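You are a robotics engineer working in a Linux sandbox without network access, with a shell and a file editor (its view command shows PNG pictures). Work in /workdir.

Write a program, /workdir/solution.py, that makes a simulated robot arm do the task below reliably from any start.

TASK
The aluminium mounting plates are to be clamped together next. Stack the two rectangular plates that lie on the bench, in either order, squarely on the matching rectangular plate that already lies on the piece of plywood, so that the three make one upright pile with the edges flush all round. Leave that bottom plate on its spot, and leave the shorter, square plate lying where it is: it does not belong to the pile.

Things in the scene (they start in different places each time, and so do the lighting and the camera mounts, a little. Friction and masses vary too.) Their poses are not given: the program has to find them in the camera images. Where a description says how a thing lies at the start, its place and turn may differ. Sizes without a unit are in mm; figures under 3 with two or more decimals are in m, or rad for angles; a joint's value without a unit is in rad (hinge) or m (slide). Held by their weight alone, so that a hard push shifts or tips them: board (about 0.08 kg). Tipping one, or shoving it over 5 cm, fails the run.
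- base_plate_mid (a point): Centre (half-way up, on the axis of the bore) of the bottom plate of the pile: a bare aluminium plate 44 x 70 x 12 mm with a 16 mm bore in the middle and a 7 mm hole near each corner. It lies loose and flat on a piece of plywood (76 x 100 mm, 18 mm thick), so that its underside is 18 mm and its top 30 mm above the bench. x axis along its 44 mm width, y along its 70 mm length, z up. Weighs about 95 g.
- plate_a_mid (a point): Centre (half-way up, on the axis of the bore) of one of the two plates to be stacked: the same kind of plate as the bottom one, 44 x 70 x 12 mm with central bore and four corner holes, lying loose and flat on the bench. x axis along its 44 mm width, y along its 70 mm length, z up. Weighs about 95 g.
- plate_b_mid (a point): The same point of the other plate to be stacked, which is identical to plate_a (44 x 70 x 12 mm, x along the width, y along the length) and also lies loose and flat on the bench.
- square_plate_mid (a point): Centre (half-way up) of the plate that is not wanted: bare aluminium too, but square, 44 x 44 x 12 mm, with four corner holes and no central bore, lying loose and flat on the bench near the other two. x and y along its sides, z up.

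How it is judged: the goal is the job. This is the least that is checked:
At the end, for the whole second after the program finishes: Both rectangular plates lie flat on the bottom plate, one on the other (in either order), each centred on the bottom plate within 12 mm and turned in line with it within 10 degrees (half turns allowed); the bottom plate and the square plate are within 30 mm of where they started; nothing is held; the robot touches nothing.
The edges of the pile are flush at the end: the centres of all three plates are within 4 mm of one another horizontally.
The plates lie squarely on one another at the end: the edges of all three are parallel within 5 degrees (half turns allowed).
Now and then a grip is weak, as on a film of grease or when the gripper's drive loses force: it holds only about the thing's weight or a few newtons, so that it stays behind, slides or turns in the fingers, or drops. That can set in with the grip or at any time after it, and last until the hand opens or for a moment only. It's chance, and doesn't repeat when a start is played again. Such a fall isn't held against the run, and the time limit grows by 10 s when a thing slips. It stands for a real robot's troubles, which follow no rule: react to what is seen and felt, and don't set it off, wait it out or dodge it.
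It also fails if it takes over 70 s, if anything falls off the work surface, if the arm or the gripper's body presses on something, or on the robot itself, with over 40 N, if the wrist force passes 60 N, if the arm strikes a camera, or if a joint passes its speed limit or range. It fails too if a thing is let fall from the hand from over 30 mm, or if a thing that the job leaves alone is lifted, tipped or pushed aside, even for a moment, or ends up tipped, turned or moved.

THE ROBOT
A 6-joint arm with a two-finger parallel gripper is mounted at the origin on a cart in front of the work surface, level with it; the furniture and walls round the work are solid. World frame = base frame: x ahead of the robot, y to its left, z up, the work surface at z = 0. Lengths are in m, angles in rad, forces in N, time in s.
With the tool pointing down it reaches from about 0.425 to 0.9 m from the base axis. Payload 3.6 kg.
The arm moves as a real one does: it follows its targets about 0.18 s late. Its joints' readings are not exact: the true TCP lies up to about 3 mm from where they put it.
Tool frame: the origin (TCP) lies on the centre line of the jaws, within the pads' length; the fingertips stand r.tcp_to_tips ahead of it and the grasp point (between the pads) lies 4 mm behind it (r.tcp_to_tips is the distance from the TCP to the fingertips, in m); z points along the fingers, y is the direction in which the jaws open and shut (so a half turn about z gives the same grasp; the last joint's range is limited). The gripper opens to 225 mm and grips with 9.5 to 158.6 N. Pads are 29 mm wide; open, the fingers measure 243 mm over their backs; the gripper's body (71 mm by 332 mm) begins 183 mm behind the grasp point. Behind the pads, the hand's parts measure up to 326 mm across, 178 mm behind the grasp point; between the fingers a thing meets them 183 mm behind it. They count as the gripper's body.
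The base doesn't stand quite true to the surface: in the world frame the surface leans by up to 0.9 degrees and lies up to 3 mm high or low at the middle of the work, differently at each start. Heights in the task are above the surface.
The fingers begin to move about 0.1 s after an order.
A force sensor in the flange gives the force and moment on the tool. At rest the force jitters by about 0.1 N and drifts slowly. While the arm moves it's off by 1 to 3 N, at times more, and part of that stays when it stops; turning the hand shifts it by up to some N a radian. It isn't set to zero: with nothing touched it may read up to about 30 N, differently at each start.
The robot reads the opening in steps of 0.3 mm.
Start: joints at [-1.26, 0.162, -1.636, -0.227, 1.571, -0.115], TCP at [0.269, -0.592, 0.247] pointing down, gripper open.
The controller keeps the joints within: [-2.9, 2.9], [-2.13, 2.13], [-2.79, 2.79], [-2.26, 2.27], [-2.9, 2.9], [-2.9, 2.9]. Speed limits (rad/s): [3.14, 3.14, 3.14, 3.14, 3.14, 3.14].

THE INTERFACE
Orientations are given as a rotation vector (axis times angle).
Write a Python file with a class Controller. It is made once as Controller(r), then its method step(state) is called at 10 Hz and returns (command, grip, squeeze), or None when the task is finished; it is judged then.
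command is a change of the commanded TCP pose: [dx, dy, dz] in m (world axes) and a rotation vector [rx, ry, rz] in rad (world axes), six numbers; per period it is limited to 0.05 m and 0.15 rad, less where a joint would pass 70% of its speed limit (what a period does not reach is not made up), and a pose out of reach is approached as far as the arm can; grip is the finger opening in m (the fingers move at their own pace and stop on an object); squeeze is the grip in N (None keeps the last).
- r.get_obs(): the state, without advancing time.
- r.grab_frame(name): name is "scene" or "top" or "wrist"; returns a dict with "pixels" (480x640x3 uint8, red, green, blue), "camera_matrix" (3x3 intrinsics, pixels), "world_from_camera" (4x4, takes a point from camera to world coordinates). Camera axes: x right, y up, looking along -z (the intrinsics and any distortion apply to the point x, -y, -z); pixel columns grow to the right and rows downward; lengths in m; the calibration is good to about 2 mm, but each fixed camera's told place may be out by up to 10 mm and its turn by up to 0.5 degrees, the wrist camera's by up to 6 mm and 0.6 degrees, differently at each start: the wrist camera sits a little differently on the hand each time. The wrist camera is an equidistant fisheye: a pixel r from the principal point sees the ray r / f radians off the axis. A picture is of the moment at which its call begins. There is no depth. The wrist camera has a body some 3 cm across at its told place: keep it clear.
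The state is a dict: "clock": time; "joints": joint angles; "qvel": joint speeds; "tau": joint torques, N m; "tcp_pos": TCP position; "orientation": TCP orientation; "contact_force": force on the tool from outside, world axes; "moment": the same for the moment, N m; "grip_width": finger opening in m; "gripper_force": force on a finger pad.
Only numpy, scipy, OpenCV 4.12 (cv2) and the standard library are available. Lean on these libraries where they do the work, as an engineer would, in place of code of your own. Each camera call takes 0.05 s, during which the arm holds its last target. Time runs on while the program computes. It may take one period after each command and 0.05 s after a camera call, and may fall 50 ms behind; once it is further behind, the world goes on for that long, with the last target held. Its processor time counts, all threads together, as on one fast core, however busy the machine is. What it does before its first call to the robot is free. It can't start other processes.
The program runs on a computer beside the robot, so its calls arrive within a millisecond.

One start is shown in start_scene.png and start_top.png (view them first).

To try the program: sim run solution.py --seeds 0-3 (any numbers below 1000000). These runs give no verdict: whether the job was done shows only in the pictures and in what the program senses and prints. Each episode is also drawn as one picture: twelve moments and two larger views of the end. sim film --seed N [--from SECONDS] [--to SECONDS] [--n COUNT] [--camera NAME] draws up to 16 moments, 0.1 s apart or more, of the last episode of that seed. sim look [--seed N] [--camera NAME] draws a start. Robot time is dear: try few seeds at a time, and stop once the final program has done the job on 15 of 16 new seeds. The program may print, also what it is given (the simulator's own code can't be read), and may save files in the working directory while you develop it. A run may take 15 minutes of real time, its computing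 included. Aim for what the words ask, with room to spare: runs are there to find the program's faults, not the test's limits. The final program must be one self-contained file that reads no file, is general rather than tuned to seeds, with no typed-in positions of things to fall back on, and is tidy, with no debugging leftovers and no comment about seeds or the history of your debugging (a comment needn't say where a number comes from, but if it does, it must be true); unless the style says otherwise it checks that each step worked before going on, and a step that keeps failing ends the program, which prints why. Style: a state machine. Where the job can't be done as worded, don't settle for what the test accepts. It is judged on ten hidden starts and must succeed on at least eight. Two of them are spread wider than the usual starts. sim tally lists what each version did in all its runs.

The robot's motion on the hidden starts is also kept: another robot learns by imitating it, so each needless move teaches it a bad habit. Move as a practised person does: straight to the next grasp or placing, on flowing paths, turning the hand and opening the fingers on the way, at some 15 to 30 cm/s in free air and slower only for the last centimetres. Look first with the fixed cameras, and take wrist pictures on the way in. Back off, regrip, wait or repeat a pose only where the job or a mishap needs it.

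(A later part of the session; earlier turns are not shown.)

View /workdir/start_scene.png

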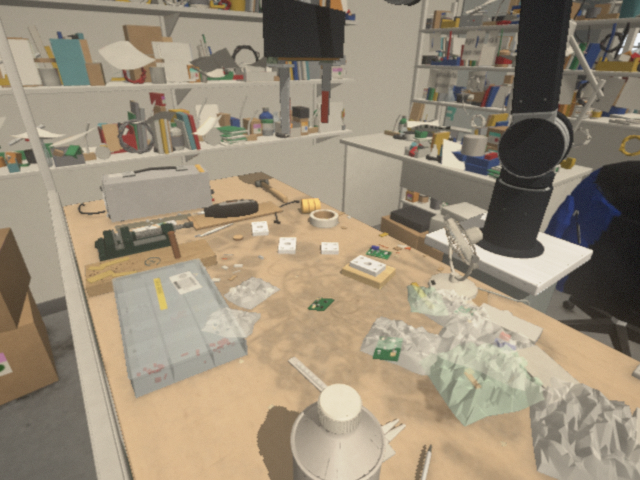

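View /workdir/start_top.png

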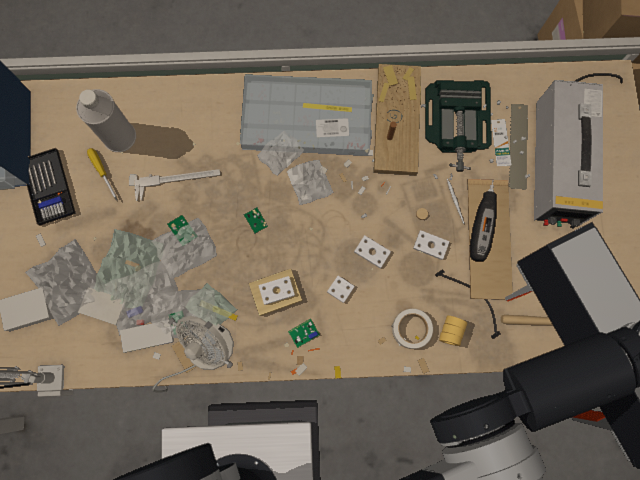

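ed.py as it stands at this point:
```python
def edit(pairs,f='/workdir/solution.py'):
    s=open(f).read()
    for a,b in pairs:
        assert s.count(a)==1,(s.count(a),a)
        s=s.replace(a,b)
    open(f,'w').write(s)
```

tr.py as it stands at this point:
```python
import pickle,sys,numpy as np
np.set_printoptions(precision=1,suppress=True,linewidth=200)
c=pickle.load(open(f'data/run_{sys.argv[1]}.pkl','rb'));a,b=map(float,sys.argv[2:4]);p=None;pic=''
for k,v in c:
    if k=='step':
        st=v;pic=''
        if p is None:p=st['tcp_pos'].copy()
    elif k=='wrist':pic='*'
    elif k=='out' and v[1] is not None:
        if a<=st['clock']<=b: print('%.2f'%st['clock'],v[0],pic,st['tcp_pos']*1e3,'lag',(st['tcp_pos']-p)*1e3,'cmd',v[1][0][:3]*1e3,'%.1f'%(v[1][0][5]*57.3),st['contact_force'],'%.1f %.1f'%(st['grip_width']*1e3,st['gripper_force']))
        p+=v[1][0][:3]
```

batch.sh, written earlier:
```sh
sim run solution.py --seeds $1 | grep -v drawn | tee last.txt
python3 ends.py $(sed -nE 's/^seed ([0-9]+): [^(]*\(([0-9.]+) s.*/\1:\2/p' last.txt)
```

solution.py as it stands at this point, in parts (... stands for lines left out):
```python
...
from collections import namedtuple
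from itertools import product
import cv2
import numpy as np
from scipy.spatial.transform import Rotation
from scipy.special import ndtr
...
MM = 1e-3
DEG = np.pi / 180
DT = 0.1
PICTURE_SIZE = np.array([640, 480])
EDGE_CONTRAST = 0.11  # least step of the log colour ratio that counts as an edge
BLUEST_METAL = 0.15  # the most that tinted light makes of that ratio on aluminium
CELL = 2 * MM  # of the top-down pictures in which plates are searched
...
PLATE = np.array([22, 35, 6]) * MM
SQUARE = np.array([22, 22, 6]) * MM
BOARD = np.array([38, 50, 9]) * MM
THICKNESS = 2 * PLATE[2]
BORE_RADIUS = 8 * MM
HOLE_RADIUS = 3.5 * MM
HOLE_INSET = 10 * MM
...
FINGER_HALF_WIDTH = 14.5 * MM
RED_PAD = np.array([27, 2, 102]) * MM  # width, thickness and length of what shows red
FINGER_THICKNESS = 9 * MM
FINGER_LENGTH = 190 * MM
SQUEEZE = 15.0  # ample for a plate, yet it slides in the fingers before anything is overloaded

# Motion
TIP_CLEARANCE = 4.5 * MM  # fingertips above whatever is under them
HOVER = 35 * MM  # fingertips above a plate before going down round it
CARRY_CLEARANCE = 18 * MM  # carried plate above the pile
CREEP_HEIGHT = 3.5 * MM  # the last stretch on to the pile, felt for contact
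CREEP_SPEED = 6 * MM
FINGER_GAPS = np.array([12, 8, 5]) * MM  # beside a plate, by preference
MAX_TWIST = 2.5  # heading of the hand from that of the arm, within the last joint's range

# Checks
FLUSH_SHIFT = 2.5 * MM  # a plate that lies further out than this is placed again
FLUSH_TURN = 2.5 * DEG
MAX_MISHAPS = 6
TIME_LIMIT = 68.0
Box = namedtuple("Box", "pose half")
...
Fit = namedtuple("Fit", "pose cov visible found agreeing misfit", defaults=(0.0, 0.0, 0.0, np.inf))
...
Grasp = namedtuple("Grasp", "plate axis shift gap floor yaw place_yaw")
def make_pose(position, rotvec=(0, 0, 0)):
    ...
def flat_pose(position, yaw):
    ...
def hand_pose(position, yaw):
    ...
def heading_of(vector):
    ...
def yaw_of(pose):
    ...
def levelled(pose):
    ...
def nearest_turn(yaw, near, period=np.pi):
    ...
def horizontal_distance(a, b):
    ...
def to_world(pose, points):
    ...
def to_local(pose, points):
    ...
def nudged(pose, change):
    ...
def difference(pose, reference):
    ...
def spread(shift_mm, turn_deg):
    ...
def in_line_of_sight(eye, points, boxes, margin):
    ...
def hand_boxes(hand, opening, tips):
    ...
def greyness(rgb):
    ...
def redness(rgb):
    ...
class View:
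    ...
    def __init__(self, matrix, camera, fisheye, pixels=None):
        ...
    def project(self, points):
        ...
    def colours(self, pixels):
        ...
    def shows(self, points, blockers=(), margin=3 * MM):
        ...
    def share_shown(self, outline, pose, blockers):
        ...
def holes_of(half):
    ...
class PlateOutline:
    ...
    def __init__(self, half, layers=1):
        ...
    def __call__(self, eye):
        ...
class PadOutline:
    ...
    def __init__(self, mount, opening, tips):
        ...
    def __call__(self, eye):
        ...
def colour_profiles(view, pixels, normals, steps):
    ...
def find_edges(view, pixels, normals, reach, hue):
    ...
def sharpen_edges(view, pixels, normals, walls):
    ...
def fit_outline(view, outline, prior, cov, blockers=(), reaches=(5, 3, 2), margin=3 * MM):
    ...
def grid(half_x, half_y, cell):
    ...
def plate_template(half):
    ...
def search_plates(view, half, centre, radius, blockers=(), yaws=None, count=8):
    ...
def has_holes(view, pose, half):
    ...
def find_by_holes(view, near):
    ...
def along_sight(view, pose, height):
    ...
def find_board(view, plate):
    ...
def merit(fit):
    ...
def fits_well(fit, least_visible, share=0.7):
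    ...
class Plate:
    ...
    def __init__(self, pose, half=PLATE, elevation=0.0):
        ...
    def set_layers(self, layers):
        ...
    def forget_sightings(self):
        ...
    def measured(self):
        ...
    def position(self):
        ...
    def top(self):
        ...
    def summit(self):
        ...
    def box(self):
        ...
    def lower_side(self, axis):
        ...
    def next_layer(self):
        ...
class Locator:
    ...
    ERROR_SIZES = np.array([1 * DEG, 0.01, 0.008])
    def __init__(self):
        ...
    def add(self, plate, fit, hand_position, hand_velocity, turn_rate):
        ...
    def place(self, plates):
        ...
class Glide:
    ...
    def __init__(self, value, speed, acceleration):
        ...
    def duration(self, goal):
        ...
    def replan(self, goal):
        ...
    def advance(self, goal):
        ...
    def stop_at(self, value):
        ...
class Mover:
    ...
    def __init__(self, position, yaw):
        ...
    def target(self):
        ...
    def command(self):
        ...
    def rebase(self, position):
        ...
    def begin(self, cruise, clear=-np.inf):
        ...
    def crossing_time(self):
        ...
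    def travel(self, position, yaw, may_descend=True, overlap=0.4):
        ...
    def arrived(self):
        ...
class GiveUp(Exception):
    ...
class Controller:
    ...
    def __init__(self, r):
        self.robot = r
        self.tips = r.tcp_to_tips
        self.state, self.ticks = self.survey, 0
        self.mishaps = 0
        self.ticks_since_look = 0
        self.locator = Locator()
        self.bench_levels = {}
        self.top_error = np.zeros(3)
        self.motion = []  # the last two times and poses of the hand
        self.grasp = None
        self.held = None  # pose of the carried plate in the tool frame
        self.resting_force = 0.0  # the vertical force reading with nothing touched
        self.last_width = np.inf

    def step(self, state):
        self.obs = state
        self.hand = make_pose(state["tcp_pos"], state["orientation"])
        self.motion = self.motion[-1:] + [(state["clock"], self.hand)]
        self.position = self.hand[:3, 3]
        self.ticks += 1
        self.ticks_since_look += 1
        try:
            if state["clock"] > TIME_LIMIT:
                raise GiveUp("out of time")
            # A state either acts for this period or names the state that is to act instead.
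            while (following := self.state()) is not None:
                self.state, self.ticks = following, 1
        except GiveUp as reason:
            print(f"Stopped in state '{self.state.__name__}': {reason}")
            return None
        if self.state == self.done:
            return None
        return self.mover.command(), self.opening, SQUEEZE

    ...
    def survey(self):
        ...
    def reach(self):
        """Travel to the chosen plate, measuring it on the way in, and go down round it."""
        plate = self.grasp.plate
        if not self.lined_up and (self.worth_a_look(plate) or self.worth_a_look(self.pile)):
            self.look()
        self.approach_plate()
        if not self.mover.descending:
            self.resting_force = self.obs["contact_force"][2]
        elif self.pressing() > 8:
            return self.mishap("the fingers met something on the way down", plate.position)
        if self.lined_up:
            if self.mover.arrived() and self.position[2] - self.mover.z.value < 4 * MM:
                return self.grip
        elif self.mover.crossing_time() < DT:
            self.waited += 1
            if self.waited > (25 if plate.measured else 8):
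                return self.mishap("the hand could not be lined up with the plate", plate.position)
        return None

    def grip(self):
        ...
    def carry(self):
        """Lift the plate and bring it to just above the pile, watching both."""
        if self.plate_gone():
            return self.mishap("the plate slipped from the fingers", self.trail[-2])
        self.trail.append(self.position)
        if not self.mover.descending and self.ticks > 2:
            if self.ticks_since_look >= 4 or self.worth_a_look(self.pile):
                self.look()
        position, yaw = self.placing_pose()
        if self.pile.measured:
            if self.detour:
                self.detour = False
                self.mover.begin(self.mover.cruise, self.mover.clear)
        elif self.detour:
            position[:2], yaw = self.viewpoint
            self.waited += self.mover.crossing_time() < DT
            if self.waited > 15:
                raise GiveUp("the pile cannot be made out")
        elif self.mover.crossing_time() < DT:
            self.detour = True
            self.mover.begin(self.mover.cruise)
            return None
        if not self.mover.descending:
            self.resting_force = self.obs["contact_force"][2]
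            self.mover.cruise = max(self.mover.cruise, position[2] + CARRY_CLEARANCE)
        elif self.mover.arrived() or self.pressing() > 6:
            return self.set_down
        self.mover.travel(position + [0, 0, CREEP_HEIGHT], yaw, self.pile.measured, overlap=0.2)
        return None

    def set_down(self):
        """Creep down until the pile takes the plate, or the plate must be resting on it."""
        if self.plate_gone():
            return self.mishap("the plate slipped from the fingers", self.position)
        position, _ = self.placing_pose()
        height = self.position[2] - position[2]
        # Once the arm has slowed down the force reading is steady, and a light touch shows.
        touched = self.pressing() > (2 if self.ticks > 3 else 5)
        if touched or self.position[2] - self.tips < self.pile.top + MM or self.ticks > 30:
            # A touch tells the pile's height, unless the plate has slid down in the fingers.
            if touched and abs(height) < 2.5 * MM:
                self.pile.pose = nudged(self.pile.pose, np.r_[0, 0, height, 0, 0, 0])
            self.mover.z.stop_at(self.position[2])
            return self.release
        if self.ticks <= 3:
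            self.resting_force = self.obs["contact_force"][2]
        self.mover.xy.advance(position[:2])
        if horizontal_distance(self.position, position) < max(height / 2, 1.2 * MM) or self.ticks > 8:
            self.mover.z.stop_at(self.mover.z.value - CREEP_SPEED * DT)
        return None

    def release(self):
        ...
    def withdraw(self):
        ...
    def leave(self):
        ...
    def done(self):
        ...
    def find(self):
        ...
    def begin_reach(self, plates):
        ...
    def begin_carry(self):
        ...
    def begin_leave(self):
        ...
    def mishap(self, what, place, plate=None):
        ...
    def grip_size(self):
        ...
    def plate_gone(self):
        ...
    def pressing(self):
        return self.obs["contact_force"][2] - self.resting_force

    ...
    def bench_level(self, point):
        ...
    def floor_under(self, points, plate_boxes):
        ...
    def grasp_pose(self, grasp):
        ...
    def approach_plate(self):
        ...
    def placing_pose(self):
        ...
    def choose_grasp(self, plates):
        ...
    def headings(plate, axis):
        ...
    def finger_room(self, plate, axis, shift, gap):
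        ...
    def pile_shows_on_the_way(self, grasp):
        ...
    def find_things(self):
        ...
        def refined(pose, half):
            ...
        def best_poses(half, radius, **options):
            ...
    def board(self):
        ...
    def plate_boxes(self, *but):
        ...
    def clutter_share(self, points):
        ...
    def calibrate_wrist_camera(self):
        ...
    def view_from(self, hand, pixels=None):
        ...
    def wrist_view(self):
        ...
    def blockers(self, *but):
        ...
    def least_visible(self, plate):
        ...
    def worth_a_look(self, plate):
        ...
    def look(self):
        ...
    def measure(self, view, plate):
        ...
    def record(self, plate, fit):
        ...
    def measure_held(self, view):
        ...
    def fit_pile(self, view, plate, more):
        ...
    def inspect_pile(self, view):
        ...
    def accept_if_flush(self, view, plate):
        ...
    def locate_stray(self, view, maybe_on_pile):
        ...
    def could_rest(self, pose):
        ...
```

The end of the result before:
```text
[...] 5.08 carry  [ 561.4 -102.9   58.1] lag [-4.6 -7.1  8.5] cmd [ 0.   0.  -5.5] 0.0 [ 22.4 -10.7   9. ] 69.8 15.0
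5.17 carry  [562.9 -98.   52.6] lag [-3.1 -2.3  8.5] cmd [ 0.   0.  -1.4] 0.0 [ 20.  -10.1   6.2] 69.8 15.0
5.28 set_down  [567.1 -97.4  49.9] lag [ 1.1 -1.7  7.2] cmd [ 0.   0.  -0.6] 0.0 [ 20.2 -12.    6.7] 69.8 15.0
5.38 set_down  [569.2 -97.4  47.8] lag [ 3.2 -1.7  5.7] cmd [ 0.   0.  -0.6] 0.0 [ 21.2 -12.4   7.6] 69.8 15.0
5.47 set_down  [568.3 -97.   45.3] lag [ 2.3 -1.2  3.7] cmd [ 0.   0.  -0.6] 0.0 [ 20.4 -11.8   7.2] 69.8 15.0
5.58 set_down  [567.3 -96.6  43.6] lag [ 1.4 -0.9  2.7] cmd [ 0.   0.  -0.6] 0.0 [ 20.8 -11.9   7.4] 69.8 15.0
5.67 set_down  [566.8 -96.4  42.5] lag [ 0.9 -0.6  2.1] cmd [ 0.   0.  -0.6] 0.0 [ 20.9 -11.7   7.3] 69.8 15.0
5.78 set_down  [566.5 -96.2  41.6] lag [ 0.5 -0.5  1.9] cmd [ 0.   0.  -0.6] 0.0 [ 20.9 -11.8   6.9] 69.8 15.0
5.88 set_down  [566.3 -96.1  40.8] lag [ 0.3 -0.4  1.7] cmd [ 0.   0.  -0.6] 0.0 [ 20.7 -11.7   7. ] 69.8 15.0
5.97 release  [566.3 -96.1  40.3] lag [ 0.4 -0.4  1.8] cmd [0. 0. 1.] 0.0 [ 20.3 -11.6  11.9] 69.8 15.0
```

```bash
cd /workdir && python3 - <<'E'
from ed import edit
edit([('''        self.resting_force = 0.0  # the vertical force reading with nothing touched
''','''        self.forces = []  # the last few readings of the vertical force
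'''),
('''        self.position = self.hand[:3, 3]
        self.ticks += 1
''','''        self.position = self.hand[:3, 3]
        self.forces = self.forces[-7:] + [state["contact_force"][2]]
        self.ticks += 1
'''),
('''        if not self.mover.descending:
            self.resting_force = self.obs["contact_force"][2]
        elif self.pressing() > 8:
''','''        if self.mover.descending and self.pressing() > KNOCK_FORCE:
'''),
('''            self.resting_force = self.obs["contact_force"][2]
            self.mover.cruise = max(self.mover.cruise, position[2] + CARRY_CLEARANCE)
        elif self.mover.arrived() or self.pressing() > 6:
''','''            self.mover.cruise = max(self.mover.cruise, position[2] + CARRY_CLEARANCE)
        elif self.mover.arrived() or self.pressing() > KNOCK_FORCE:
'''),
("self.pile.measured, overlap=0.2)","self.pile.measured, overlap=0.1)"),
('''        # Once the arm has slowed down the force reading is steady, and a light touch shows.
        touched = self.pressing() > (2 if self.ticks > 3 else 5)
        if touched or self.position[2] - self.tips < self.pile.top + MM or self.ticks > 30:
''','''        touched = self.pressing() > (TOUCH_FORCE if height < CREEP_HEIGHT + MM else KNOCK_FORCE)
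        if touched or self.position[2] - self.tips < self.pile.top + 1.5 * MM or self.ticks > 45:
'''),
('''        if self.ticks <= 3:
            self.resting_force = self.obs["contact_force"][2]
''',''),
('''        if horizontal_distance(self.position, position) < max(height / 2, 1.2 * MM) or self.ticks > 8:
''','''        # A joint that sticks on reversing draws the hand aside; the creep waits for it to come free.
        if horizontal_distance(self.position, position) < max(height / 2, 1.2 * MM) or self.ticks > 25:
'''),
('''        return self.obs["contact_force"][2] - self.resting_force
''','''        """The sudden rise of the upward force on the hand; the reading itself has no fixed zero."""
        return self.forces[-1] - np.median(self.forces)
'''),
("CARRY_CLEARANCE = 18 * MM  # carried plate above the pile","CARRY_CLEARANCE = 26 * MM  # carried plate above the pile: room for a straight last descent"),
('''# Checks
''','''# Checks
TOUCH_FORCE = 2.0  # shows while creeping, when the reading is steady
KNOCK_FORCE = 10.0  # shows at any speed
'''),
],f='/workdir/solution.py')
E
cat solution.py devtail.py > dev.py; sim run dev.py --seeds 5011,168 | grep -v SLOW | tee last.txt; for t in $(sed -n 's/.*tag //p' last.txt); do for s in $(grep SET_DOWN data/run_$t.txt | cut -d' ' -f1); do python3 tr.py $t $(python3 -c "print($s-.55,$s+1.6)") | grep -v withdraw; echo; done; done
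```

```text
seed 5011: ran (17.25 s, 0.35 s of it while the program computed)
  peaks (forces smoothed over 0.04 s; joint_speed as a share of its limit): {'wrist_N': 9.74, 'joint_speed': 0.38}
  printed:
    9.8 s: the plate slipped from the fingers
    Both plates lie flush on the bottom plate.
    tag 245936
    0.00 GRASP [ 441.21 -333.14    6.03   -0.04    0.01  134.24] axis 1 [ 0. 12.  0.] yaws [-65.6  -45.76 -11.64]
    3.10 GRIPPED err [ 0.26 -0.44  0.72] detour False press 2.5
    6.30 PLACED err [0.24 0.02 0.02] 0.00 press 5.5 dz 0.0
    6.50 GRASP [ 394.07 -137.21    3.89   -0.     -0.02  115.04] axis 0 [ 0. 12.  0.] yaws [-11.49  25.04  78.48]
    7.00 FLUSH True [1.   1.   0.99 0.18] holes [1.   0.01 0.  ]
    9.40 GRIPPED err [ 0.06 -0.04  0.02] detour False press 3.4
    10.15 STRAY True [ 390.68 -137.68    2.19    0.      0.    115.18] 0.0 [0.49 0.42 0.42 0.28]
    10.15 GRASP [ 390.68 -137.68    2.19    0.      0.    115.18] axis 0 [ 0. 12.  0.] yaws [26.32 25.18 78.67]
    12.00 GRIPPED err [ 0.07 -0.22  0.1 ] detour False press 5.5
    14.90 PLACED err [0.41 0.15 0.03] -0.00 press 8.5 dz -0.0
    15.60 FLUSH True [1.   1.   0.96 0.45] holes [0.01 0.5  1.  ]
seed 168: ran (15.36 s, 0.31 s of it while the program computed)
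  peaks (forces smoothed over 0.04 s; joint_speed as a share of its limit): {'wrist_N': 7.93, 'joint_speed': 0.36}
  printed:
    Both plates lie flush on the bottom plate.
    tag 248132
    0.00 GRASP [ 416.84 -304.06    6.     -0.01    0.     29.56] axis 1 [ 0. 12.  0.] yaws [-65.6   29.56  23.77]
    3.71 GRIPPED err [ 0.13 -0.37  0.63] detour False press 3.2
    6.71 PLACED err [ 0.45 -0.11  0.01] 0.00 press 6.4 dz 0.5
    6.91 GRASP [ 677.11 -223.05    3.01    0.      0.    140.95] axis 0 [ 0. 12.  0.] yaws [ 24.21  50.95 114.22]
    7.41 FLUSH True [1.   1.   0.99 0.28] holes [1.5  0.51 0.  ]
    9.81 GRIPPED err [ 0.14 -0.05  0.15] detour False press 2.3
    13.01 PLACED err [ 0.28 -0.02  0.02] 0.01 press 5.7 dz -1.5
    13.71 FLUSH True [1.   1.   0.98 0.34] holes [-1.5  0.5  0. ]
seed 168 drawn, picture: /workdir/pics/film_49_168.png
seed 5011 drawn, picture: /workdir/pics/film_49_5011.png
2 run
4.95 carry * [ 557.1 -112.1   69.1] lag [ -8.4 -15.5   2.6] cmd [ 0.4  0.  -3. ] -0.2 [ 20.8 -11.3   7.8] 69.8 15.0
5.10 carry  [ 563.6 -100.7   67.7] lag [-2.3 -4.1  4.3] cmd [ 0.   0.  -6.9] 0.0 [ 21.5 -11.3   8.2] 69.8 15.0
5.20 carry  [563.5 -97.7  64.4] lag [-2.3 -1.1  7.8] cmd [ 0.   0.  -7.6] 0.0 [ 19.3 -10.7   6.5] 69.8 15.0
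5.30 carry  [566.7 -97.7  61.5] lag [ 0.9 -1.1 12.6] cmd [ 0.   0.  -5.2] 0.0 [ 19.5 -11.6   7.4] 69.8 15.0
5.40 set_down  [569.2 -98.2  56.8] lag [ 3.3 -1.6 13.1] cmd [ 0.   0.  -0.6] 0.0 [ 20.9 -11.8   8.3] 69.8 15.0
5.50 set_down  [567.8 -97.6  49.9] lag [ 1.9 -1.   6.7] cmd [ 0.   0.  -0.6] 0.0 [ 19.6 -12.6   7. ] 69.8 15.0
5.60 set_down  [566.9 -97.3  46. ] lag [ 1.  -0.7  3.4] cmd [ 0.   0.  -0.6] 0.0 [ 20.9 -11.8   6.8] 69.8 15.0
5.70 set_down  [566.5 -97.1  44.3] lag [ 0.7 -0.6  2.3] cmd [ 0.   0.  -0.6] 0.0 [ 20.4 -11.8   7.2] 69.8 15.0
5.80 set_down  [566.3 -97.   43.3] lag [ 0.5 -0.4  1.9] cmd [ 0.   0.  -0.6] 0.0 [ 20.8 -11.4   7.3] 69.8 15.0
5.90 set_down  [566.2 -97.   42.5] lag [ 0.4 -0.4  1.8] cmd [ 0.   0.  -0.6] 0.0 [ 20.9 -11.5   7.1] 69.8 15.0
6.00 set_down  [566.1 -97.   41.8] lag [ 0.3 -0.4  1.7] cmd [ 0.   0.  -0.6] 0.0 [ 20.8 -11.3   7.6] 69.8 15.0
6.10 set_down  [566.  -96.9  41.1] lag [ 0.2 -0.3  1.6] cmd [ 0.   0.  -0.6] 0.0 [ 20.7 -11.3   7.4] 69.8 15.0
6.20 set_down  [566.  -96.9  40.5] lag [ 0.2 -0.3  1.6] cmd [ 0.   0.  -0.6] 0.0 [ 20.7 -11.6   7.6] 69.8 15.0
6.30 release  [566.3 -97.   40.2] lag [ 0.5 -0.4  1.9] cmd [0.  0.  1.2] 0.0 [ 20.2 -11.1  12.8] 69.8 15.0
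6.40 release  [566.8 -97.2  40.2] lag [ 1.  -0.6  0.7] cmd [0. 0. 0.] 0.0 [ 19.8 -11.3  15.2] 69.8 15.0
7.00 reach * [561.6 -95.5  58.7] lag [ 11.1   4.7 -10.3] cmd [-16.8  -3.9   0. ] 4.2 [20.8 -8.4  6.7] 93.9 0.0

13.45 carry  [ 525.1 -106.9   75.8] lag [-29.1  -8.    0.2] cmd [8.8 2.1 0. ] 2.7 [21.2 -0.8  5.9] 43.8 15.0
13.55 carry * [ 540.7 -103.3   75.8] lag [-22.3  -6.4   0.2] cmd [ 2.5  0.6 -3. ] 0.7 [21.2 -0.3  7.2] 43.8 15.0
13.70 carry  [555.8 -99.7  75.6] lag [-9.7 -3.5  3. ] cmd [ 0.   0.  -6.8] 0.0 [20.7  0.4  8.3] 43.8 15.0
13.80 carry  [560.  -98.1  73.5] lag [-5.4 -1.9  7.6] cmd [ 0.   0.  -7.4] 0.0 [21.8 -1.9  9. ] 43.8 15.0
13.90 carry  [561.4 -96.9  68.3] lag [-4.  -0.7  9.8] cmd [ 0.   0.  -4.8] 0.0 [19.6 -1.   5.5] 43.8 15.0
14.00 set_down  [566.8 -97.8  65.3] lag [ 1.3 -1.6 11.7] cmd [ 0.   0.  -0.6] 0.0 [22.1 -1.8  8.2] 43.8 15.0
14.10 set_down  [568.2 -97.8  60.5] lag [ 2.7 -1.5  7.5] cmd [ 0.   0.  -0.6] 0.0 [20.2 -1.3  7. ] 43.8 15.0
14.20 set_down  [567.1 -97.3  56.4] lag [ 1.6 -1.   4.1] cmd [ 0.   0.  -0.6] 0.0 [20.  -0.8  6.4] 43.8 15.0
14.30 set_down  [566.5 -96.9  54.5] lag [ 1.  -0.7  2.7] cmd [ 0.   0.  -0.6] 0.0 [20.3 -0.8  7.2] 43.8 15.0
14.40 set_down  [566.1 -96.8  53.3] lag [ 0.7 -0.5  2.1] cmd [ 0.   0.  -0.6] 0.0 [20.  -0.7  7.1] 43.8 15.0
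14.50 set_down  [565.9 -96.7  52.5] lag [ 0.4 -0.4  1.9] cmd [ 0.   0.  -0.6] 0.0 [19.7 -0.7  7.4] 43.8 15.0
14.60 set_down  [565.7 -96.6  51.7] lag [ 0.3 -0.4  1.7] cmd [ 0.   0.  -0.6] 0.0 [19.7 -1.2  7.3] 43.8 15.0
14.70 set_down  [565.7 -96.6  51. ] lag [ 0.2 -0.4  1.6] cmd [ 0.   0.  -0.6] 0.0 [19.9 -0.9  7.1] 43.8 15.0
14.80 set_down  [565.6 -96.6  50.4] lag [ 0.2 -0.3  1.6] cmd [ 0.   0.  -0.6] 0.0 [19.8 -0.8  8.8] 43.8 15.0
14.90 release  [566.2 -96.8  50.4] lag [ 0.8 -0.5  2.2] cmd [0.  0.  1.3] 0.0 [18.9 -0.5 15.7] 43.8 15.0
15.00 release  [566.7 -96.9  50.4] lag [ 1.3 -0.7  0.8] cmd [0. 0. 0.] 0.0 [18.7 -0.6 17.7] 43.8 15.0
15.60 leave * [562.4 -95.6  74.7] lag [ -3.    0.6 -26.5] cmd [ 0.   0.  12.4] 0.0 [20.4 -1.9  7.9] 67.9 0.0

5.46 carry * [ 512.5 -118.9   71.6] lag [ -6.1 -12.3   1.8] cmd [-0.  -0.1 -3. ] 0.1 [  5.8  -8.2 -13.1] 69.8 15.0
5.61 carry  [ 517.1 -109.8   70.7] lag [-1.5 -3.1  3.8] cmd [ 0.   0.  -6.8] 0.0 [  6.2  -8.2 -11.9] 69.8 15.0
5.71 carry  [ 516.7 -107.4   67.7] lag [-1.9 -0.7  7.6] cmd [ 0.   0.  -7.4] 0.0 [  3.8  -7.1 -14.8] 69.8 15.0
5.81 carry  [ 520.7 -108.2   65.8] lag [ 2.1 -1.5 13.2] cmd [ 0.   0.  -4.9] 0.0 [  6.2  -9.1 -11.1] 69.8 15.0
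5.91 set_down  [ 521.6 -108.3   60. ] lag [ 3.  -1.6 12.3] cmd [ 0.   0.  -0.6] 0.0 [  6.3  -8.8 -13.1] 69.8 15.0
6.01 set_down  [ 520.2 -107.7   53.3] lag [ 1.6 -1.   6.2] cmd [ 0.   0.  -0.6] 0.0 [  5.7  -7.8 -14.7] 69.8 15.0
6.11 set_down  [ 519.4 -107.4   49.7] lag [ 0.8 -0.7  3.2] cmd [ 0.   0.  -0.6] 0.0 [  5.7  -8.1 -14.5] 69.8 15.0
6.21 set_down  [ 519.2 -107.2   48.1] lag [ 0.6 -0.5  2.2] cmd [ 0.   0.  -0.6] 0.0 [  5.8  -8.3 -13.4] 69.8 15.0
6.31 set_down  [ 519.  -107.2   47.2] lag [ 0.4 -0.5  1.9] cmd [ 0.   0.  -0.6] 0.0 [  5.9  -8.6 -12.9] 69.8 15.0
6.41 set_down  [ 518.9 -107.1   46.4] lag [ 0.3 -0.4  1.7] cmd [ 0.   0.  -0.6] 0.0 [  5.8  -8.7 -13.4] 69.8 15.0
6.51 set_down  [ 518.9 -107.1   45.8] lag [ 0.2 -0.4  1.7] cmd [ 0.   0.  -0.6] 0.0 [  5.9  -8.  -13.1] 69.8 15.0
6.61 set_down  [ 518.8 -107.    45.1] lag [ 0.1 -0.3  1.6] cmd [ 0.   0.  -0.6] 0.0 [  5.7  -8.  -13.1] 69.8 15.0
6.71 release  [ 519.2 -107.2   44.8] lag [ 0.6 -0.5  1.9] cmd [0.  0.  1.3] 0.0 [ 4.5 -7.6 -6.8] 69.8 15.0
6.81 release  [ 519.6 -107.3   44.8] lag [ 1.  -0.6  0.6] cmd [0. 0. 0.] 0.0 [ 4.6 -7.9 -4.6] 69.8 15.1
7.41 reach * [ 519.7 -107.4   63.6] lag [-11.8   8.7 -10.3] cmd [ 14.1 -10.3   0. ] 3.3 [  3.9  -7.7 -11.7] 93.9 0.0

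11.51 carry  [ 535.4 -121.1   83.3] lag [ 13.7 -12.8   3. ] cmd [-2.2  1.6 -3. ] 0.9 [  6.   -9.6 -13.3] 44.0 15.0
11.61 carry  [ 528.5 -116.1   83.1] lag [ 9.  -9.3  5.8] cmd [ 0.   0.  -6.8] 0.0 [  6.   -9.4 -13.2] 44.0 15.0
11.71 carry  [ 524.1 -112.7   81.2] lag [ 4.6 -6.  10.6] cmd [ 0.   0.  -7.4] 0.0 [  6.4  -9.9 -11.8] 44.0 15.0
11.81 carry  [ 522.6 -110.7   78.4] lag [ 3.1 -3.9 15.2] cmd [ 0.   0.  -4.9] 0.0 [  6.4 -10.1 -11.4] 44.0 15.0
11.91 set_down  [ 522.  -109.4   72.4] lag [ 2.5 -2.6 14.1] cmd [ 0.   0.  -0.6] 0.0 [  5.7  -9.8 -12.2] 44.0 15.0
12.01 set_down  [ 520.7 -108.2   65.4] lag [ 1.3 -1.5  7.7] cmd [ 0.   0.  -0.6] 0.0 [  5.   -9.8 -13.8] 44.0 15.0
12.11 set_down  [ 520.  -107.6   61.2] lag [ 0.6 -0.8  4.1] cmd [ 0.   0.  -0.6] 0.0 [  6.1 -10.4 -13.6] 44.0 15.0
12.21 set_down  [ 519.8 -107.3   59.1] lag [ 0.4 -0.6  2.6] cmd [ 0.   0.  -0.6] 0.0 [  6.1 -10.3 -13.4] 44.0 15.0
12.31 set_down  [ 519.7 -107.2   58. ] lag [ 0.3 -0.4  2.1] cmd [ 0.   0.  -0.6] 0.0 [  6.1 -10.1 -13.1] 44.0 15.0
12.41 set_down  [ 519.7 -107.1   57.1] lag [ 0.2 -0.4  1.8] cmd [ 0.   0.  -0.6] 0.0 [  6.  -10.1 -13.1] 44.0 15.0
12.51 set_down  [ 519.6 -107.    56.4] lag [ 0.2 -0.3  1.7] cmd [ 0.   0.  -0.6] 0.0 [  6.2 -10.  -13.2] 44.0 15.0
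12.61 set_down  [ 519.6 -107.1   55.7] lag [ 0.1 -0.3  1.6] cmd [ 0.   0.  -0.6] 0.0 [  6.5 -10.1 -13.4] 44.0 15.0
12.71 set_down  [ 519.6 -107.    55.1] lag [ 0.1 -0.3  1.6] cmd [ 0.   0.  -0.6] 0.0 [  6.3 -10.4 -13.2] 44.0 15.0
12.81 set_down  [ 519.5 -107.    54.4] lag [ 0.1 -0.3  1.5] cmd [ 0.   0.  -0.6] 0.0 [  5.9  -9.9 -13.3] 44.0 15.0
12.91 set_down  [ 519.5 -107.    53.8] lag [ 0.1 -0.3  1.5] cmd [ 0.   0.  -0.6] 0.0 [  5.9 -10.1 -12.4] 44.0 15.0
13.01 release  [ 520.  -107.2   53.6] lag [ 0.5 -0.4  1.9] cmd [0.  0.  1.1] 0.0 [  5.3 -10.   -7.5] 44.0 15.0
13.11 release  [ 520.4 -107.3   53.5] lag [ 1.  -0.6  0.7] cmd [0. 0. 0.] 0.0 [  5.3 -10.2  -5.4] 43.8 15.0
```

```bash
cd /workdir && (cat solution.py devtail.py; echo "OFF=((0.004,0,0),(0.003,.006,0))"; cat lean.py) > dev.py; sim run dev.py --seeds 5011 | grep -v SLOW; s=$(grep SET_DOWN data/run_245936.txt | tail -1 | cut -d' ' -f1); python3 tr.py 245936 $(python3 -c "print($s-1.1,$s+1.4)")
```

```text
seed 5011: ran (22.58 s, 0.73 s of it while the program computed)
  peaks (forces smoothed over 0.04 s; joint_speed as a share of its limit): {'wrist_N': 10.03, 'joint_speed': 0.38}
  printed:
    6.4 s: the plate does not lie flush
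    16.4 s: the plate does not lie flush
    Both plates lie flush on the bottom plate.
    tag 245936
    0.00 GRASP [ 441.21 -333.14    6.03   -0.04    0.01  134.24] axis 1 [ 0. 12.  0.] yaws [-65.6  -45.76 -11.64]
    3.08 GRIPPED err [ 0.26 -0.43  0.72] detour False press 2.3
    5.33 GRASP-DROP
    5.73 PLACED err [ 4.56 -0.97  3.53] -0.00 press 6.3 dz 0.0
    5.93 GRASP [ 394.11 -137.24    4.02   -0.     -0.02  115.04] axis 0 [ 0. 12.  0.] yaws [-11.26  25.04  78.7 ]
    6.43 FLUSH False [] holes [8.5  0.08 0.  ]
    6.78 FLUSH False [0.99 0.99 0.88 0.77] holes [8.98 0.59 0.  ]
    6.78 STRAY True [574.16 -98.11  32.9    0.01  -0.01 168.82] None [0.23 0.23 0.23 0.08]
    6.78 GRASP [574.16 -98.11  32.9    0.01  -0.01 168.82] axis 1 [ 0.   12.   29.97] yaws [ -7.3  -11.18 -11.3 ]
    8.53 GRIPPED err [0.16 0.02 0.16] detour False press 3.0
    10.28 PLACED err [-0.    0.62  0.02] 0.04 press 3.9 dz 0.1
    10.47 GRASP [ 394.11 -137.24    4.02   -0.     -0.02  115.04] axis 0 [ 0. 12.  0.] yaws [-11.3   25.04  78.7 ]
    10.97 FLUSH True [1.   1.   0.98 0.26] holes [1.   0.01 0.  ]
    13.28 GRIPPED err [ 0.03 -0.19 -0.01] detour False press 5.2
    15.28 GRASP-DROP
    15.68 PLACED err [-3.34 -5.38  3.42] -0.02 press 7.6 dz 0.0
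    16.38 FLUSH False [] holes [-6.54 -1.88  1.  ]
    16.73 FLUSH False [0.81 0.81 0.78 0.84] holes [-5.99 -1.54  0.  ]
    16.73 STRAY True [ 563.11 -101.92   43.48    0.01    0.    168.45] None [0.37 0.37 0.37 0.2 ]
    16.73 GRASP [ 563.11 -101.92   43.48    0.01    0.    168.45] axis 0 [ 0.   12.   41.95] yaws [78.7  78.45 78.73]
    18.38 GRIPPED err [0.02 0.17 0.06] detour False press 2.9
    20.23 PLACED err [-0.07  0.03  0.  ] 0.01 press 4.8 dz -0.5
    20.93 FLUSH True [1.   1.   0.91 0.62] holes [0.51 0.49 1.  ]
seed 5011 drawn, picture: /workdir/pics/film_50_5011.png
1 run
18.28 grip  [ 563.1 -101.7   50.5] lag [ 0.4 -0.4  0.9] cmd [0. 0. 0.] 0.0 [20.2 -0.7 10.2] 43.8 15.0
18.38 carry  [ 563.1 -101.8   50.5] lag [ 0.5 -0.4  0.9] cmd [0. 0. 3.] 0.0 [19.9 -0.5 11.1] 43.8 15.0
18.48 carry  [ 563.1 -101.7   50.4] lag [ 0.4 -0.4 -2.1] cmd [0.  0.  7.1] 0.0 [19.8 -0.4 11.3] 43.8 15.0
18.58 carry * [ 563.  -101.7   50.4] lag [ 0.3 -0.4 -9.2] cmd [0.  0.  8.2] 0.0 [24.5 -1.3 15.5] 43.8 15.0
18.73 carry  [ 558.  -100.2   52. ] lag [ -4.6   1.1 -15.8] cmd [1.4 2.7 6.4] 0.3 [19.2 -0.5  5.1] 43.8 15.0
18.83 carry  [ 559.4 -100.6   59.3] lag [ -4.8  -2.  -14.9] cmd [1.7 3.3 1.8] 0.0 [19.9 -0.   7. ] 43.8 15.0
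18.93 carry  [ 561.7 -101.3   67.6] lag [-4.1 -6.  -8.4] cmd [ 0.   0.1 -3. ] 0.0 [20.1 -2.9  8.2] 43.8 15.0
19.03 carry  [563.9 -99.8  72.8] lag [-2.  -4.5 -0.3] cmd [ 0.   0.  -6.8] 0.0 [20.6 -0.8  9.4] 43.8 15.0
19.13 carry  [564.8 -98.   73.6] lag [-1.  -2.7  7.4] cmd [ 0.   0.  -7.4] 0.0 [19.8 -0.5  6.2] 43.8 15.0
19.23 carry  [567.  -97.4  73.5] lag [ 1.2 -2.1 14.6] cmd [ 0.   0.  -4.8] 0.0 [19.1 -0.5  7. ] 43.8 15.0
19.33 set_down  [569.8 -97.5  69.5] lag [ 4.  -2.3 15.4] cmd [ 0.   0.  -0.6] 0.0 [21.4 -1.7  8. ] 43.8 15.0
19.43 set_down  [568.3 -96.7  61.9] lag [ 2.4 -1.4  8.5] cmd [ 0.   0.  -0.6] 0.0 [20.  -1.7  6.6] 43.8 15.0
19.53 set_down  [567.1 -96.1  57.3] lag [ 1.2 -0.9  4.5] cmd [ 0.   0.  -0.6] 0.0 [19.9 -1.4  6.8] 43.8 15.0
19.63 set_down  [566.7 -95.9  55.1] lag [ 0.8 -0.6  2.9] cmd [ 0.   0.  -0.6] 0.0 [20.4 -1.1  6.8] 43.8 15.0
19.73 set_down  [566.4 -95.7  53.8] lag [ 0.5 -0.5  2.2] cmd [ 0.   0.  -0.6] 0.0 [20.2 -1.1  7.1] 43.8 15.0
19.83 set_down  [566.2 -95.7  52.9] lag [ 0.3 -0.4  1.9] cmd [ 0.   0.  -0.6] 0.0 [20.5 -0.9  7.2] 43.8 15.0
19.93 set_down  [566.1 -95.6  52.1] lag [ 0.2 -0.4  1.7] cmd [ 0.   0.  -0.6] 0.0 [20.  -0.9  7.3] 43.8 15.0
20.03 set_down  [566.  -95.6  51.5] lag [ 0.2 -0.4  1.6] cmd [ 0.   0.  -0.6] 0.0 [20.3 -1.2  7.4] 43.8 15.0
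20.13 set_down  [566.  -95.6  50.8] lag [ 0.2 -0.3  1.6] cmd [ 0.   0.  -0.6] 0.0 [20.1 -0.8  7.4] 43.8 15.0
20.23 release  [566.3 -95.7  50.4] lag [ 0.4 -0.4  1.8] cmd [0.  0.  0.9] 0.0 [19.4 -0.8 12. ] 43.8 15.0
20.33 release  [566.7 -95.8  50.4] lag [ 0.9 -0.6  0.9] cmd [0. 0. 0.] 0.0 [19.3 -0.6 15.2] 43.8 15.0
20.43 withdraw  [566.4 -95.7  50.1] lag [ 0.6 -0.5  0.6] cmd [0.  0.  3.2] 0.0 [19.9 -1.1  8.2] 52.1 0.0
20.53 withdraw  [566.4 -95.7  50.1] lag [ 0.6 -0.5 -2.6] cmd [0.  0.  8.5] 0.0 [20.1 -1.   8.3] 64.3 0.0
20.63 withdraw  [565.2 -95.4  49.5] lag [ -0.7  -0.1 -11.7] cmd [ 0.  0. 12.] 0.0 [21.8 -0.5  6.8] 67.6 0.0
```

```bash
cd /workdir && python3 -m pyflakes solution.py; awk 'length>104 {print FNR": "$0}' solution.py; sed -n 1,66p solution.py; md5sum solution.py; bash batch.sh 6001-6004
```

View /workdir/pics/a.png

```text
"""Stack the two loose rectangular plates flush on the one that lies on the plywood.

The top camera finds the plates. The wrist camera, whose mount is calibrated on the red finger
pads, measures them on the way in, in the hand and on the pile. Outlines are fitted to colour
ratios, in which grey aluminium stands out from wood in light and shadow alike; a plate that lies
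on others is measured by its corner holes.
"""
from collections import namedtuple
from itertools import product

import cv2
import numpy as np
from scipy.spatial.transform import Rotation
from scipy.special import ndtr

cv2.setNumThreads(1)

MM = 1e-3
DEG = np.pi / 180
DT = 0.1
PICTURE_SIZE = np.array([640, 480])
EDGE_CONTRAST = 0.11  # least step of the log colour ratio that counts as an edge
BLUEST_METAL = 0.15  # the most that tinted light makes of that ratio on aluminium
CELL = 2 * MM  # of the top-down pictures in which plates are searched

# Things, as half sizes
PLATE = np.array([22, 35, 6]) * MM
SQUARE = np.array([22, 22, 6]) * MM
BOARD = np.array([38, 50, 9]) * MM
THICKNESS = 2 * PLATE[2]
BORE_RADIUS = 8 * MM
HOLE_RADIUS = 3.5 * MM
HOLE_INSET = 10 * MM

# Hand
FINGER_HALF_WIDTH = 14.5 * MM
RED_PAD = np.array([27, 2, 102]) * MM  # width, thickness and length of what shows red
FINGER_THICKNESS = 9 * MM
FINGER_LENGTH = 190 * MM
SQUEEZE = 15.0  # ample for a plate, yet it slides in the fingers before anything is overloaded

# Motion
TIP_CLEARANCE = 4.5 * MM  # fingertips above whatever is under them
HOVER = 35 * MM  # fingertips above a plate before going down round it
CARRY_CLEARANCE = 26 * MM  # carried plate above the pile: room for a straight last descent
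CREEP_HEIGHT = 3.5 * MM  # the last stretch on to the pile, felt for contact
CREEP_SPEED = 6 * MM
FINGER_GAPS = np.array([12, 8, 5]) * MM  # beside a plate, by preference
MAX_TWIST = 2.5  # heading of the hand from that of the arm, within the last joint's range

# Checks
TOUCH_FORCE = 2.0  # shows while creeping, when the reading is steady
KNOCK_FORCE = 10.0  # shows at any speed
FLUSH_SHIFT = 2.5 * MM  # a plate that lies further out than this is placed again
FLUSH_TURN = 2.5 * DEG
MAX_MISHAPS = 6
TIME_LIMIT = 68.0

Box = namedtuple("Box", "pose half")
# The shares of an outline that are in view, have an edge near them and have an edge on them;
# `misfit` is the distance in pixels within which most of the found edges lie.
Fit = namedtuple("Fit", "pose cov visible found agreeing misfit", defaults=(0.0, 0.0, 0.0, np.inf))
# Jaws shut along the plate's `axis`, `shift` off its centre, with `gap` to spare on each side;
# what lies under the fingers reaches up to `floor` above the bench.
Grasp = namedtuple("Grasp", "plate axis shift gap floor yaw place_yaw")

1a5e1472c412cd5711aa37ceed2a3f20  solution.py
seed 6001: ran (14.84 s, 0.29 s of it while the program computed)
  peaks (forces smoothed over 0.04 s; joint_speed as a share of its limit): {'wrist_N': 6.59, 'joint_speed': 0.2}
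  printed:
    Both plates lie flush on the bottom plate.
seed 6002: ran (14.78 s, 0.28 s of it while the program computed)
  peaks (forces smoothed over 0.04 s; joint_speed as a share of its limit): {'wrist_N': 9.48, 'joint_speed': 0.45}
  printed:
    Both plates lie flush on the bottom plate.
seed 6003: ran (18.35 s, 0.3 s of it while the program computed)
  peaks (forces smoothed over 0.04 s; joint_speed as a share of its limit): {'wrist_N': 8.81, 'joint_speed': 0.28}
  printed:
    10.6 s: the plate slipped from the fingers
    Both plates lie flush on the bottom plate.
seed 6004: ran (14.82 s, 0.33 s of it while the program computed)
  peaks (forces smoothed over 0.04 s; joint_speed as a share of its limit): {'wrist_N': 7.27, 'joint_speed': 0.22}
  printed:
    Both plates lie flush on the bottom plate.
4 run
```

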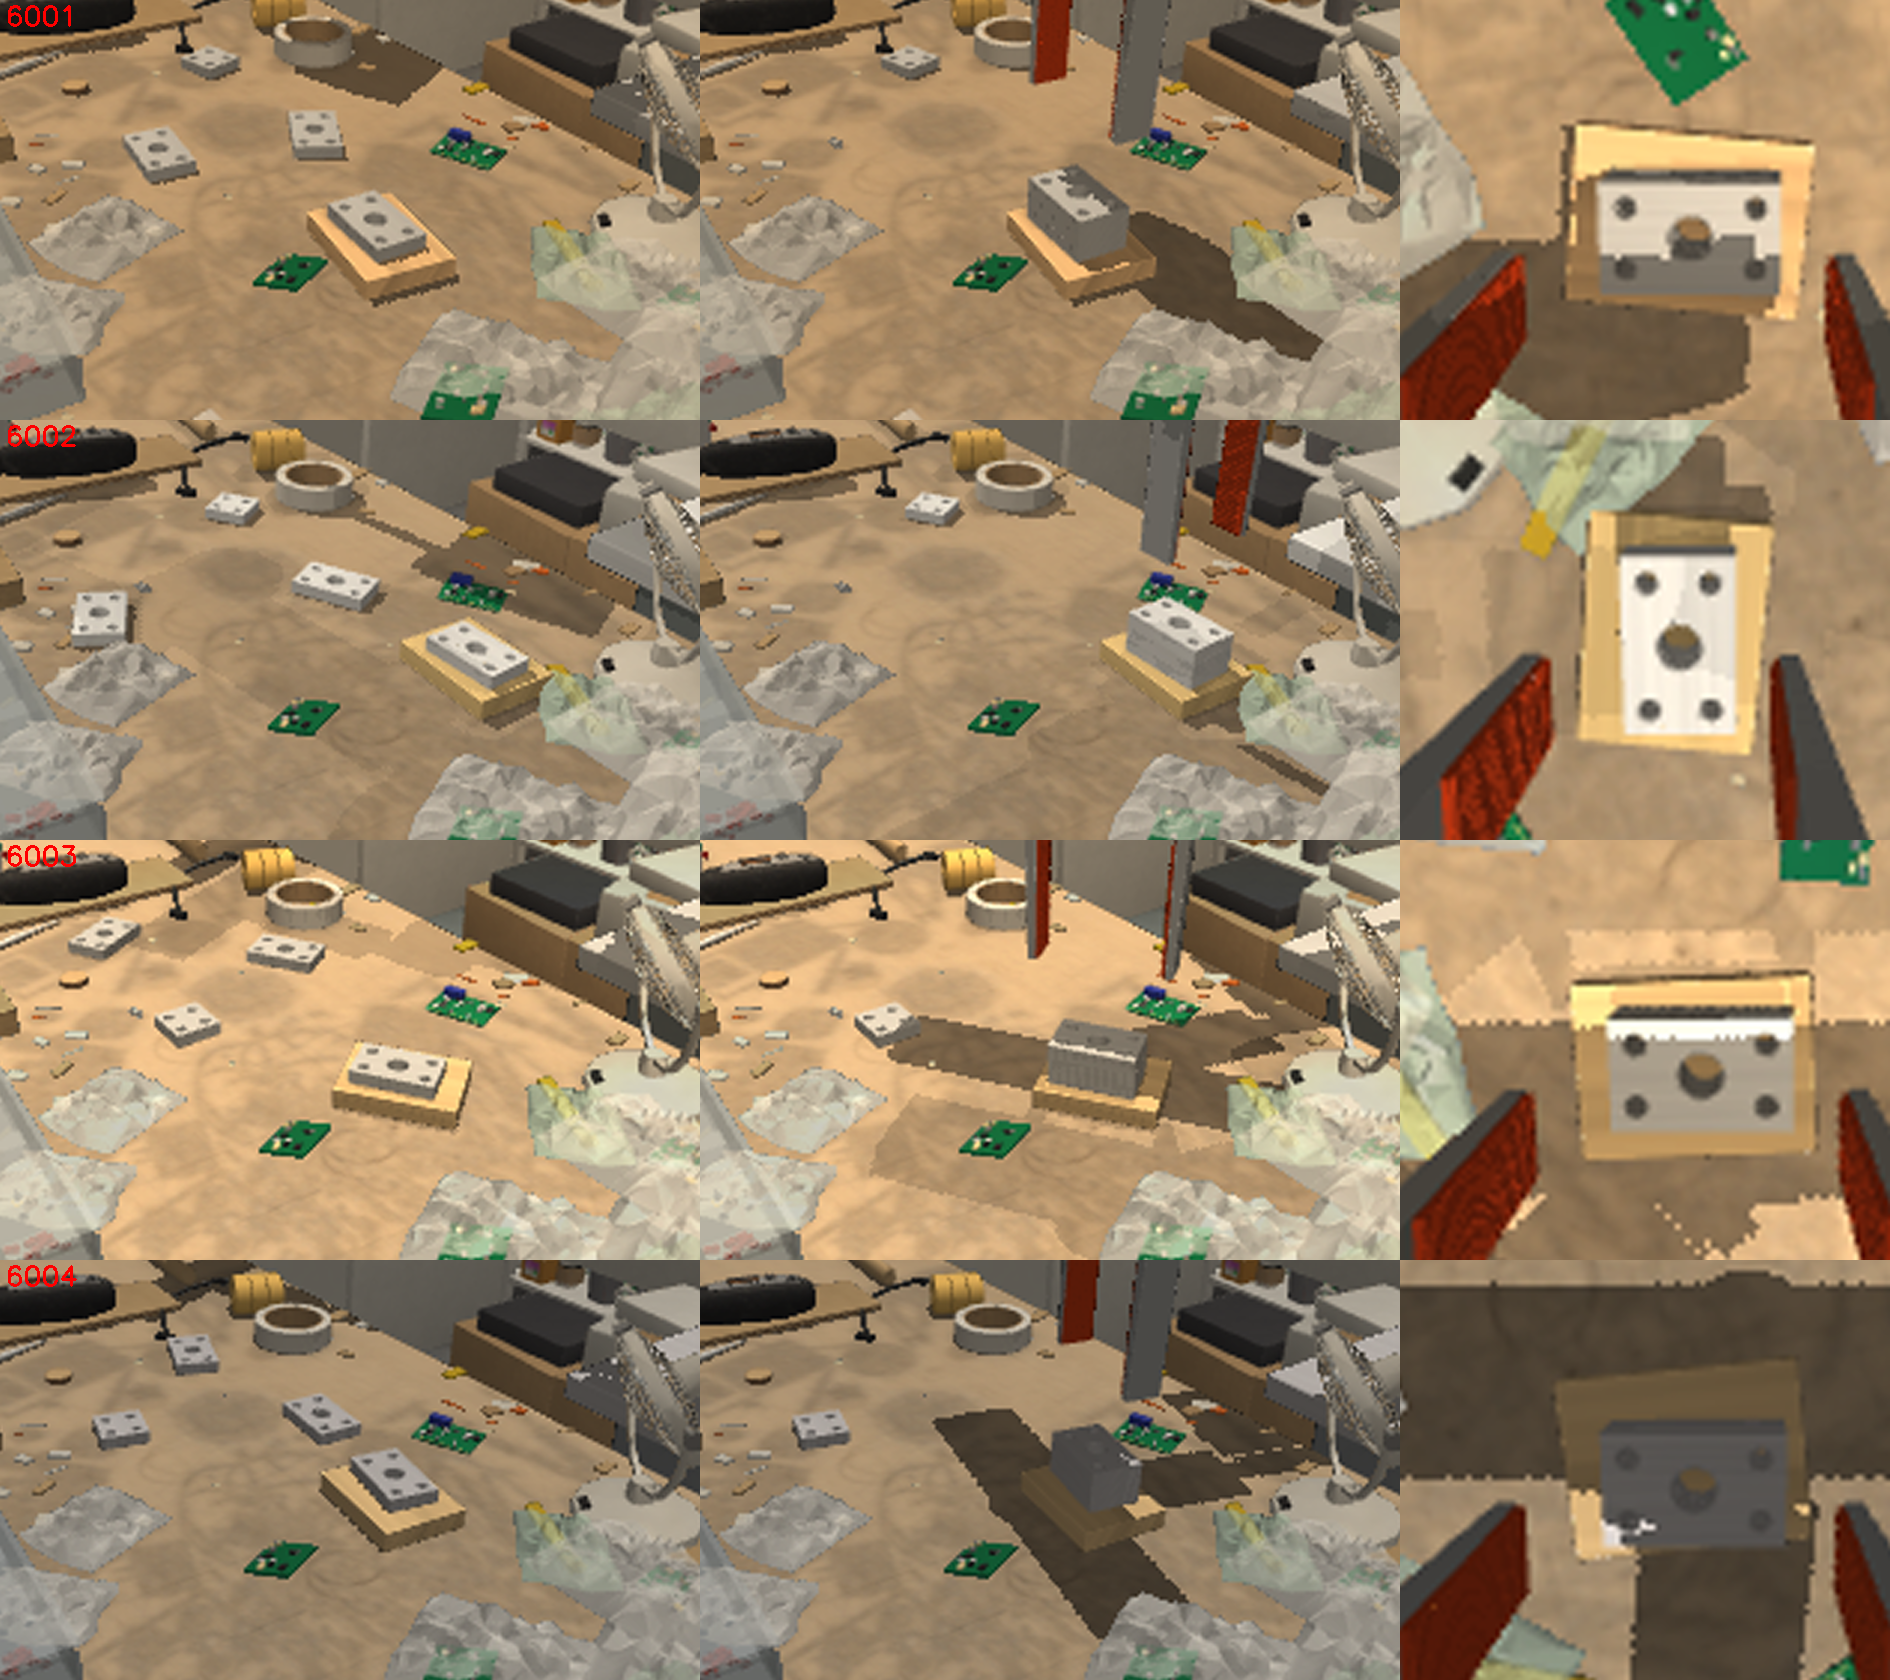

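```bash
cd /workdir && python3 - <<'E'
import cv2,numpy as np
a=cv2.imread('pics/a.png').astype(float)[...,0]
for x,y in((1627,1459),(1760,1459),(1760,1520)):
    h=a[y-7:y+8,x-7:x+8].mean();f=np.median(a[y-24:y+24,x-24:x+24]);print(h,f,np.log((f+5)/(h+5)))
E
```

```text
66.01777777777778 82.0 0.2029778817196152
64.35111111111111 80.0 0.20346908806818947
64.97777777777777 81.0 0.20616956492280292
```

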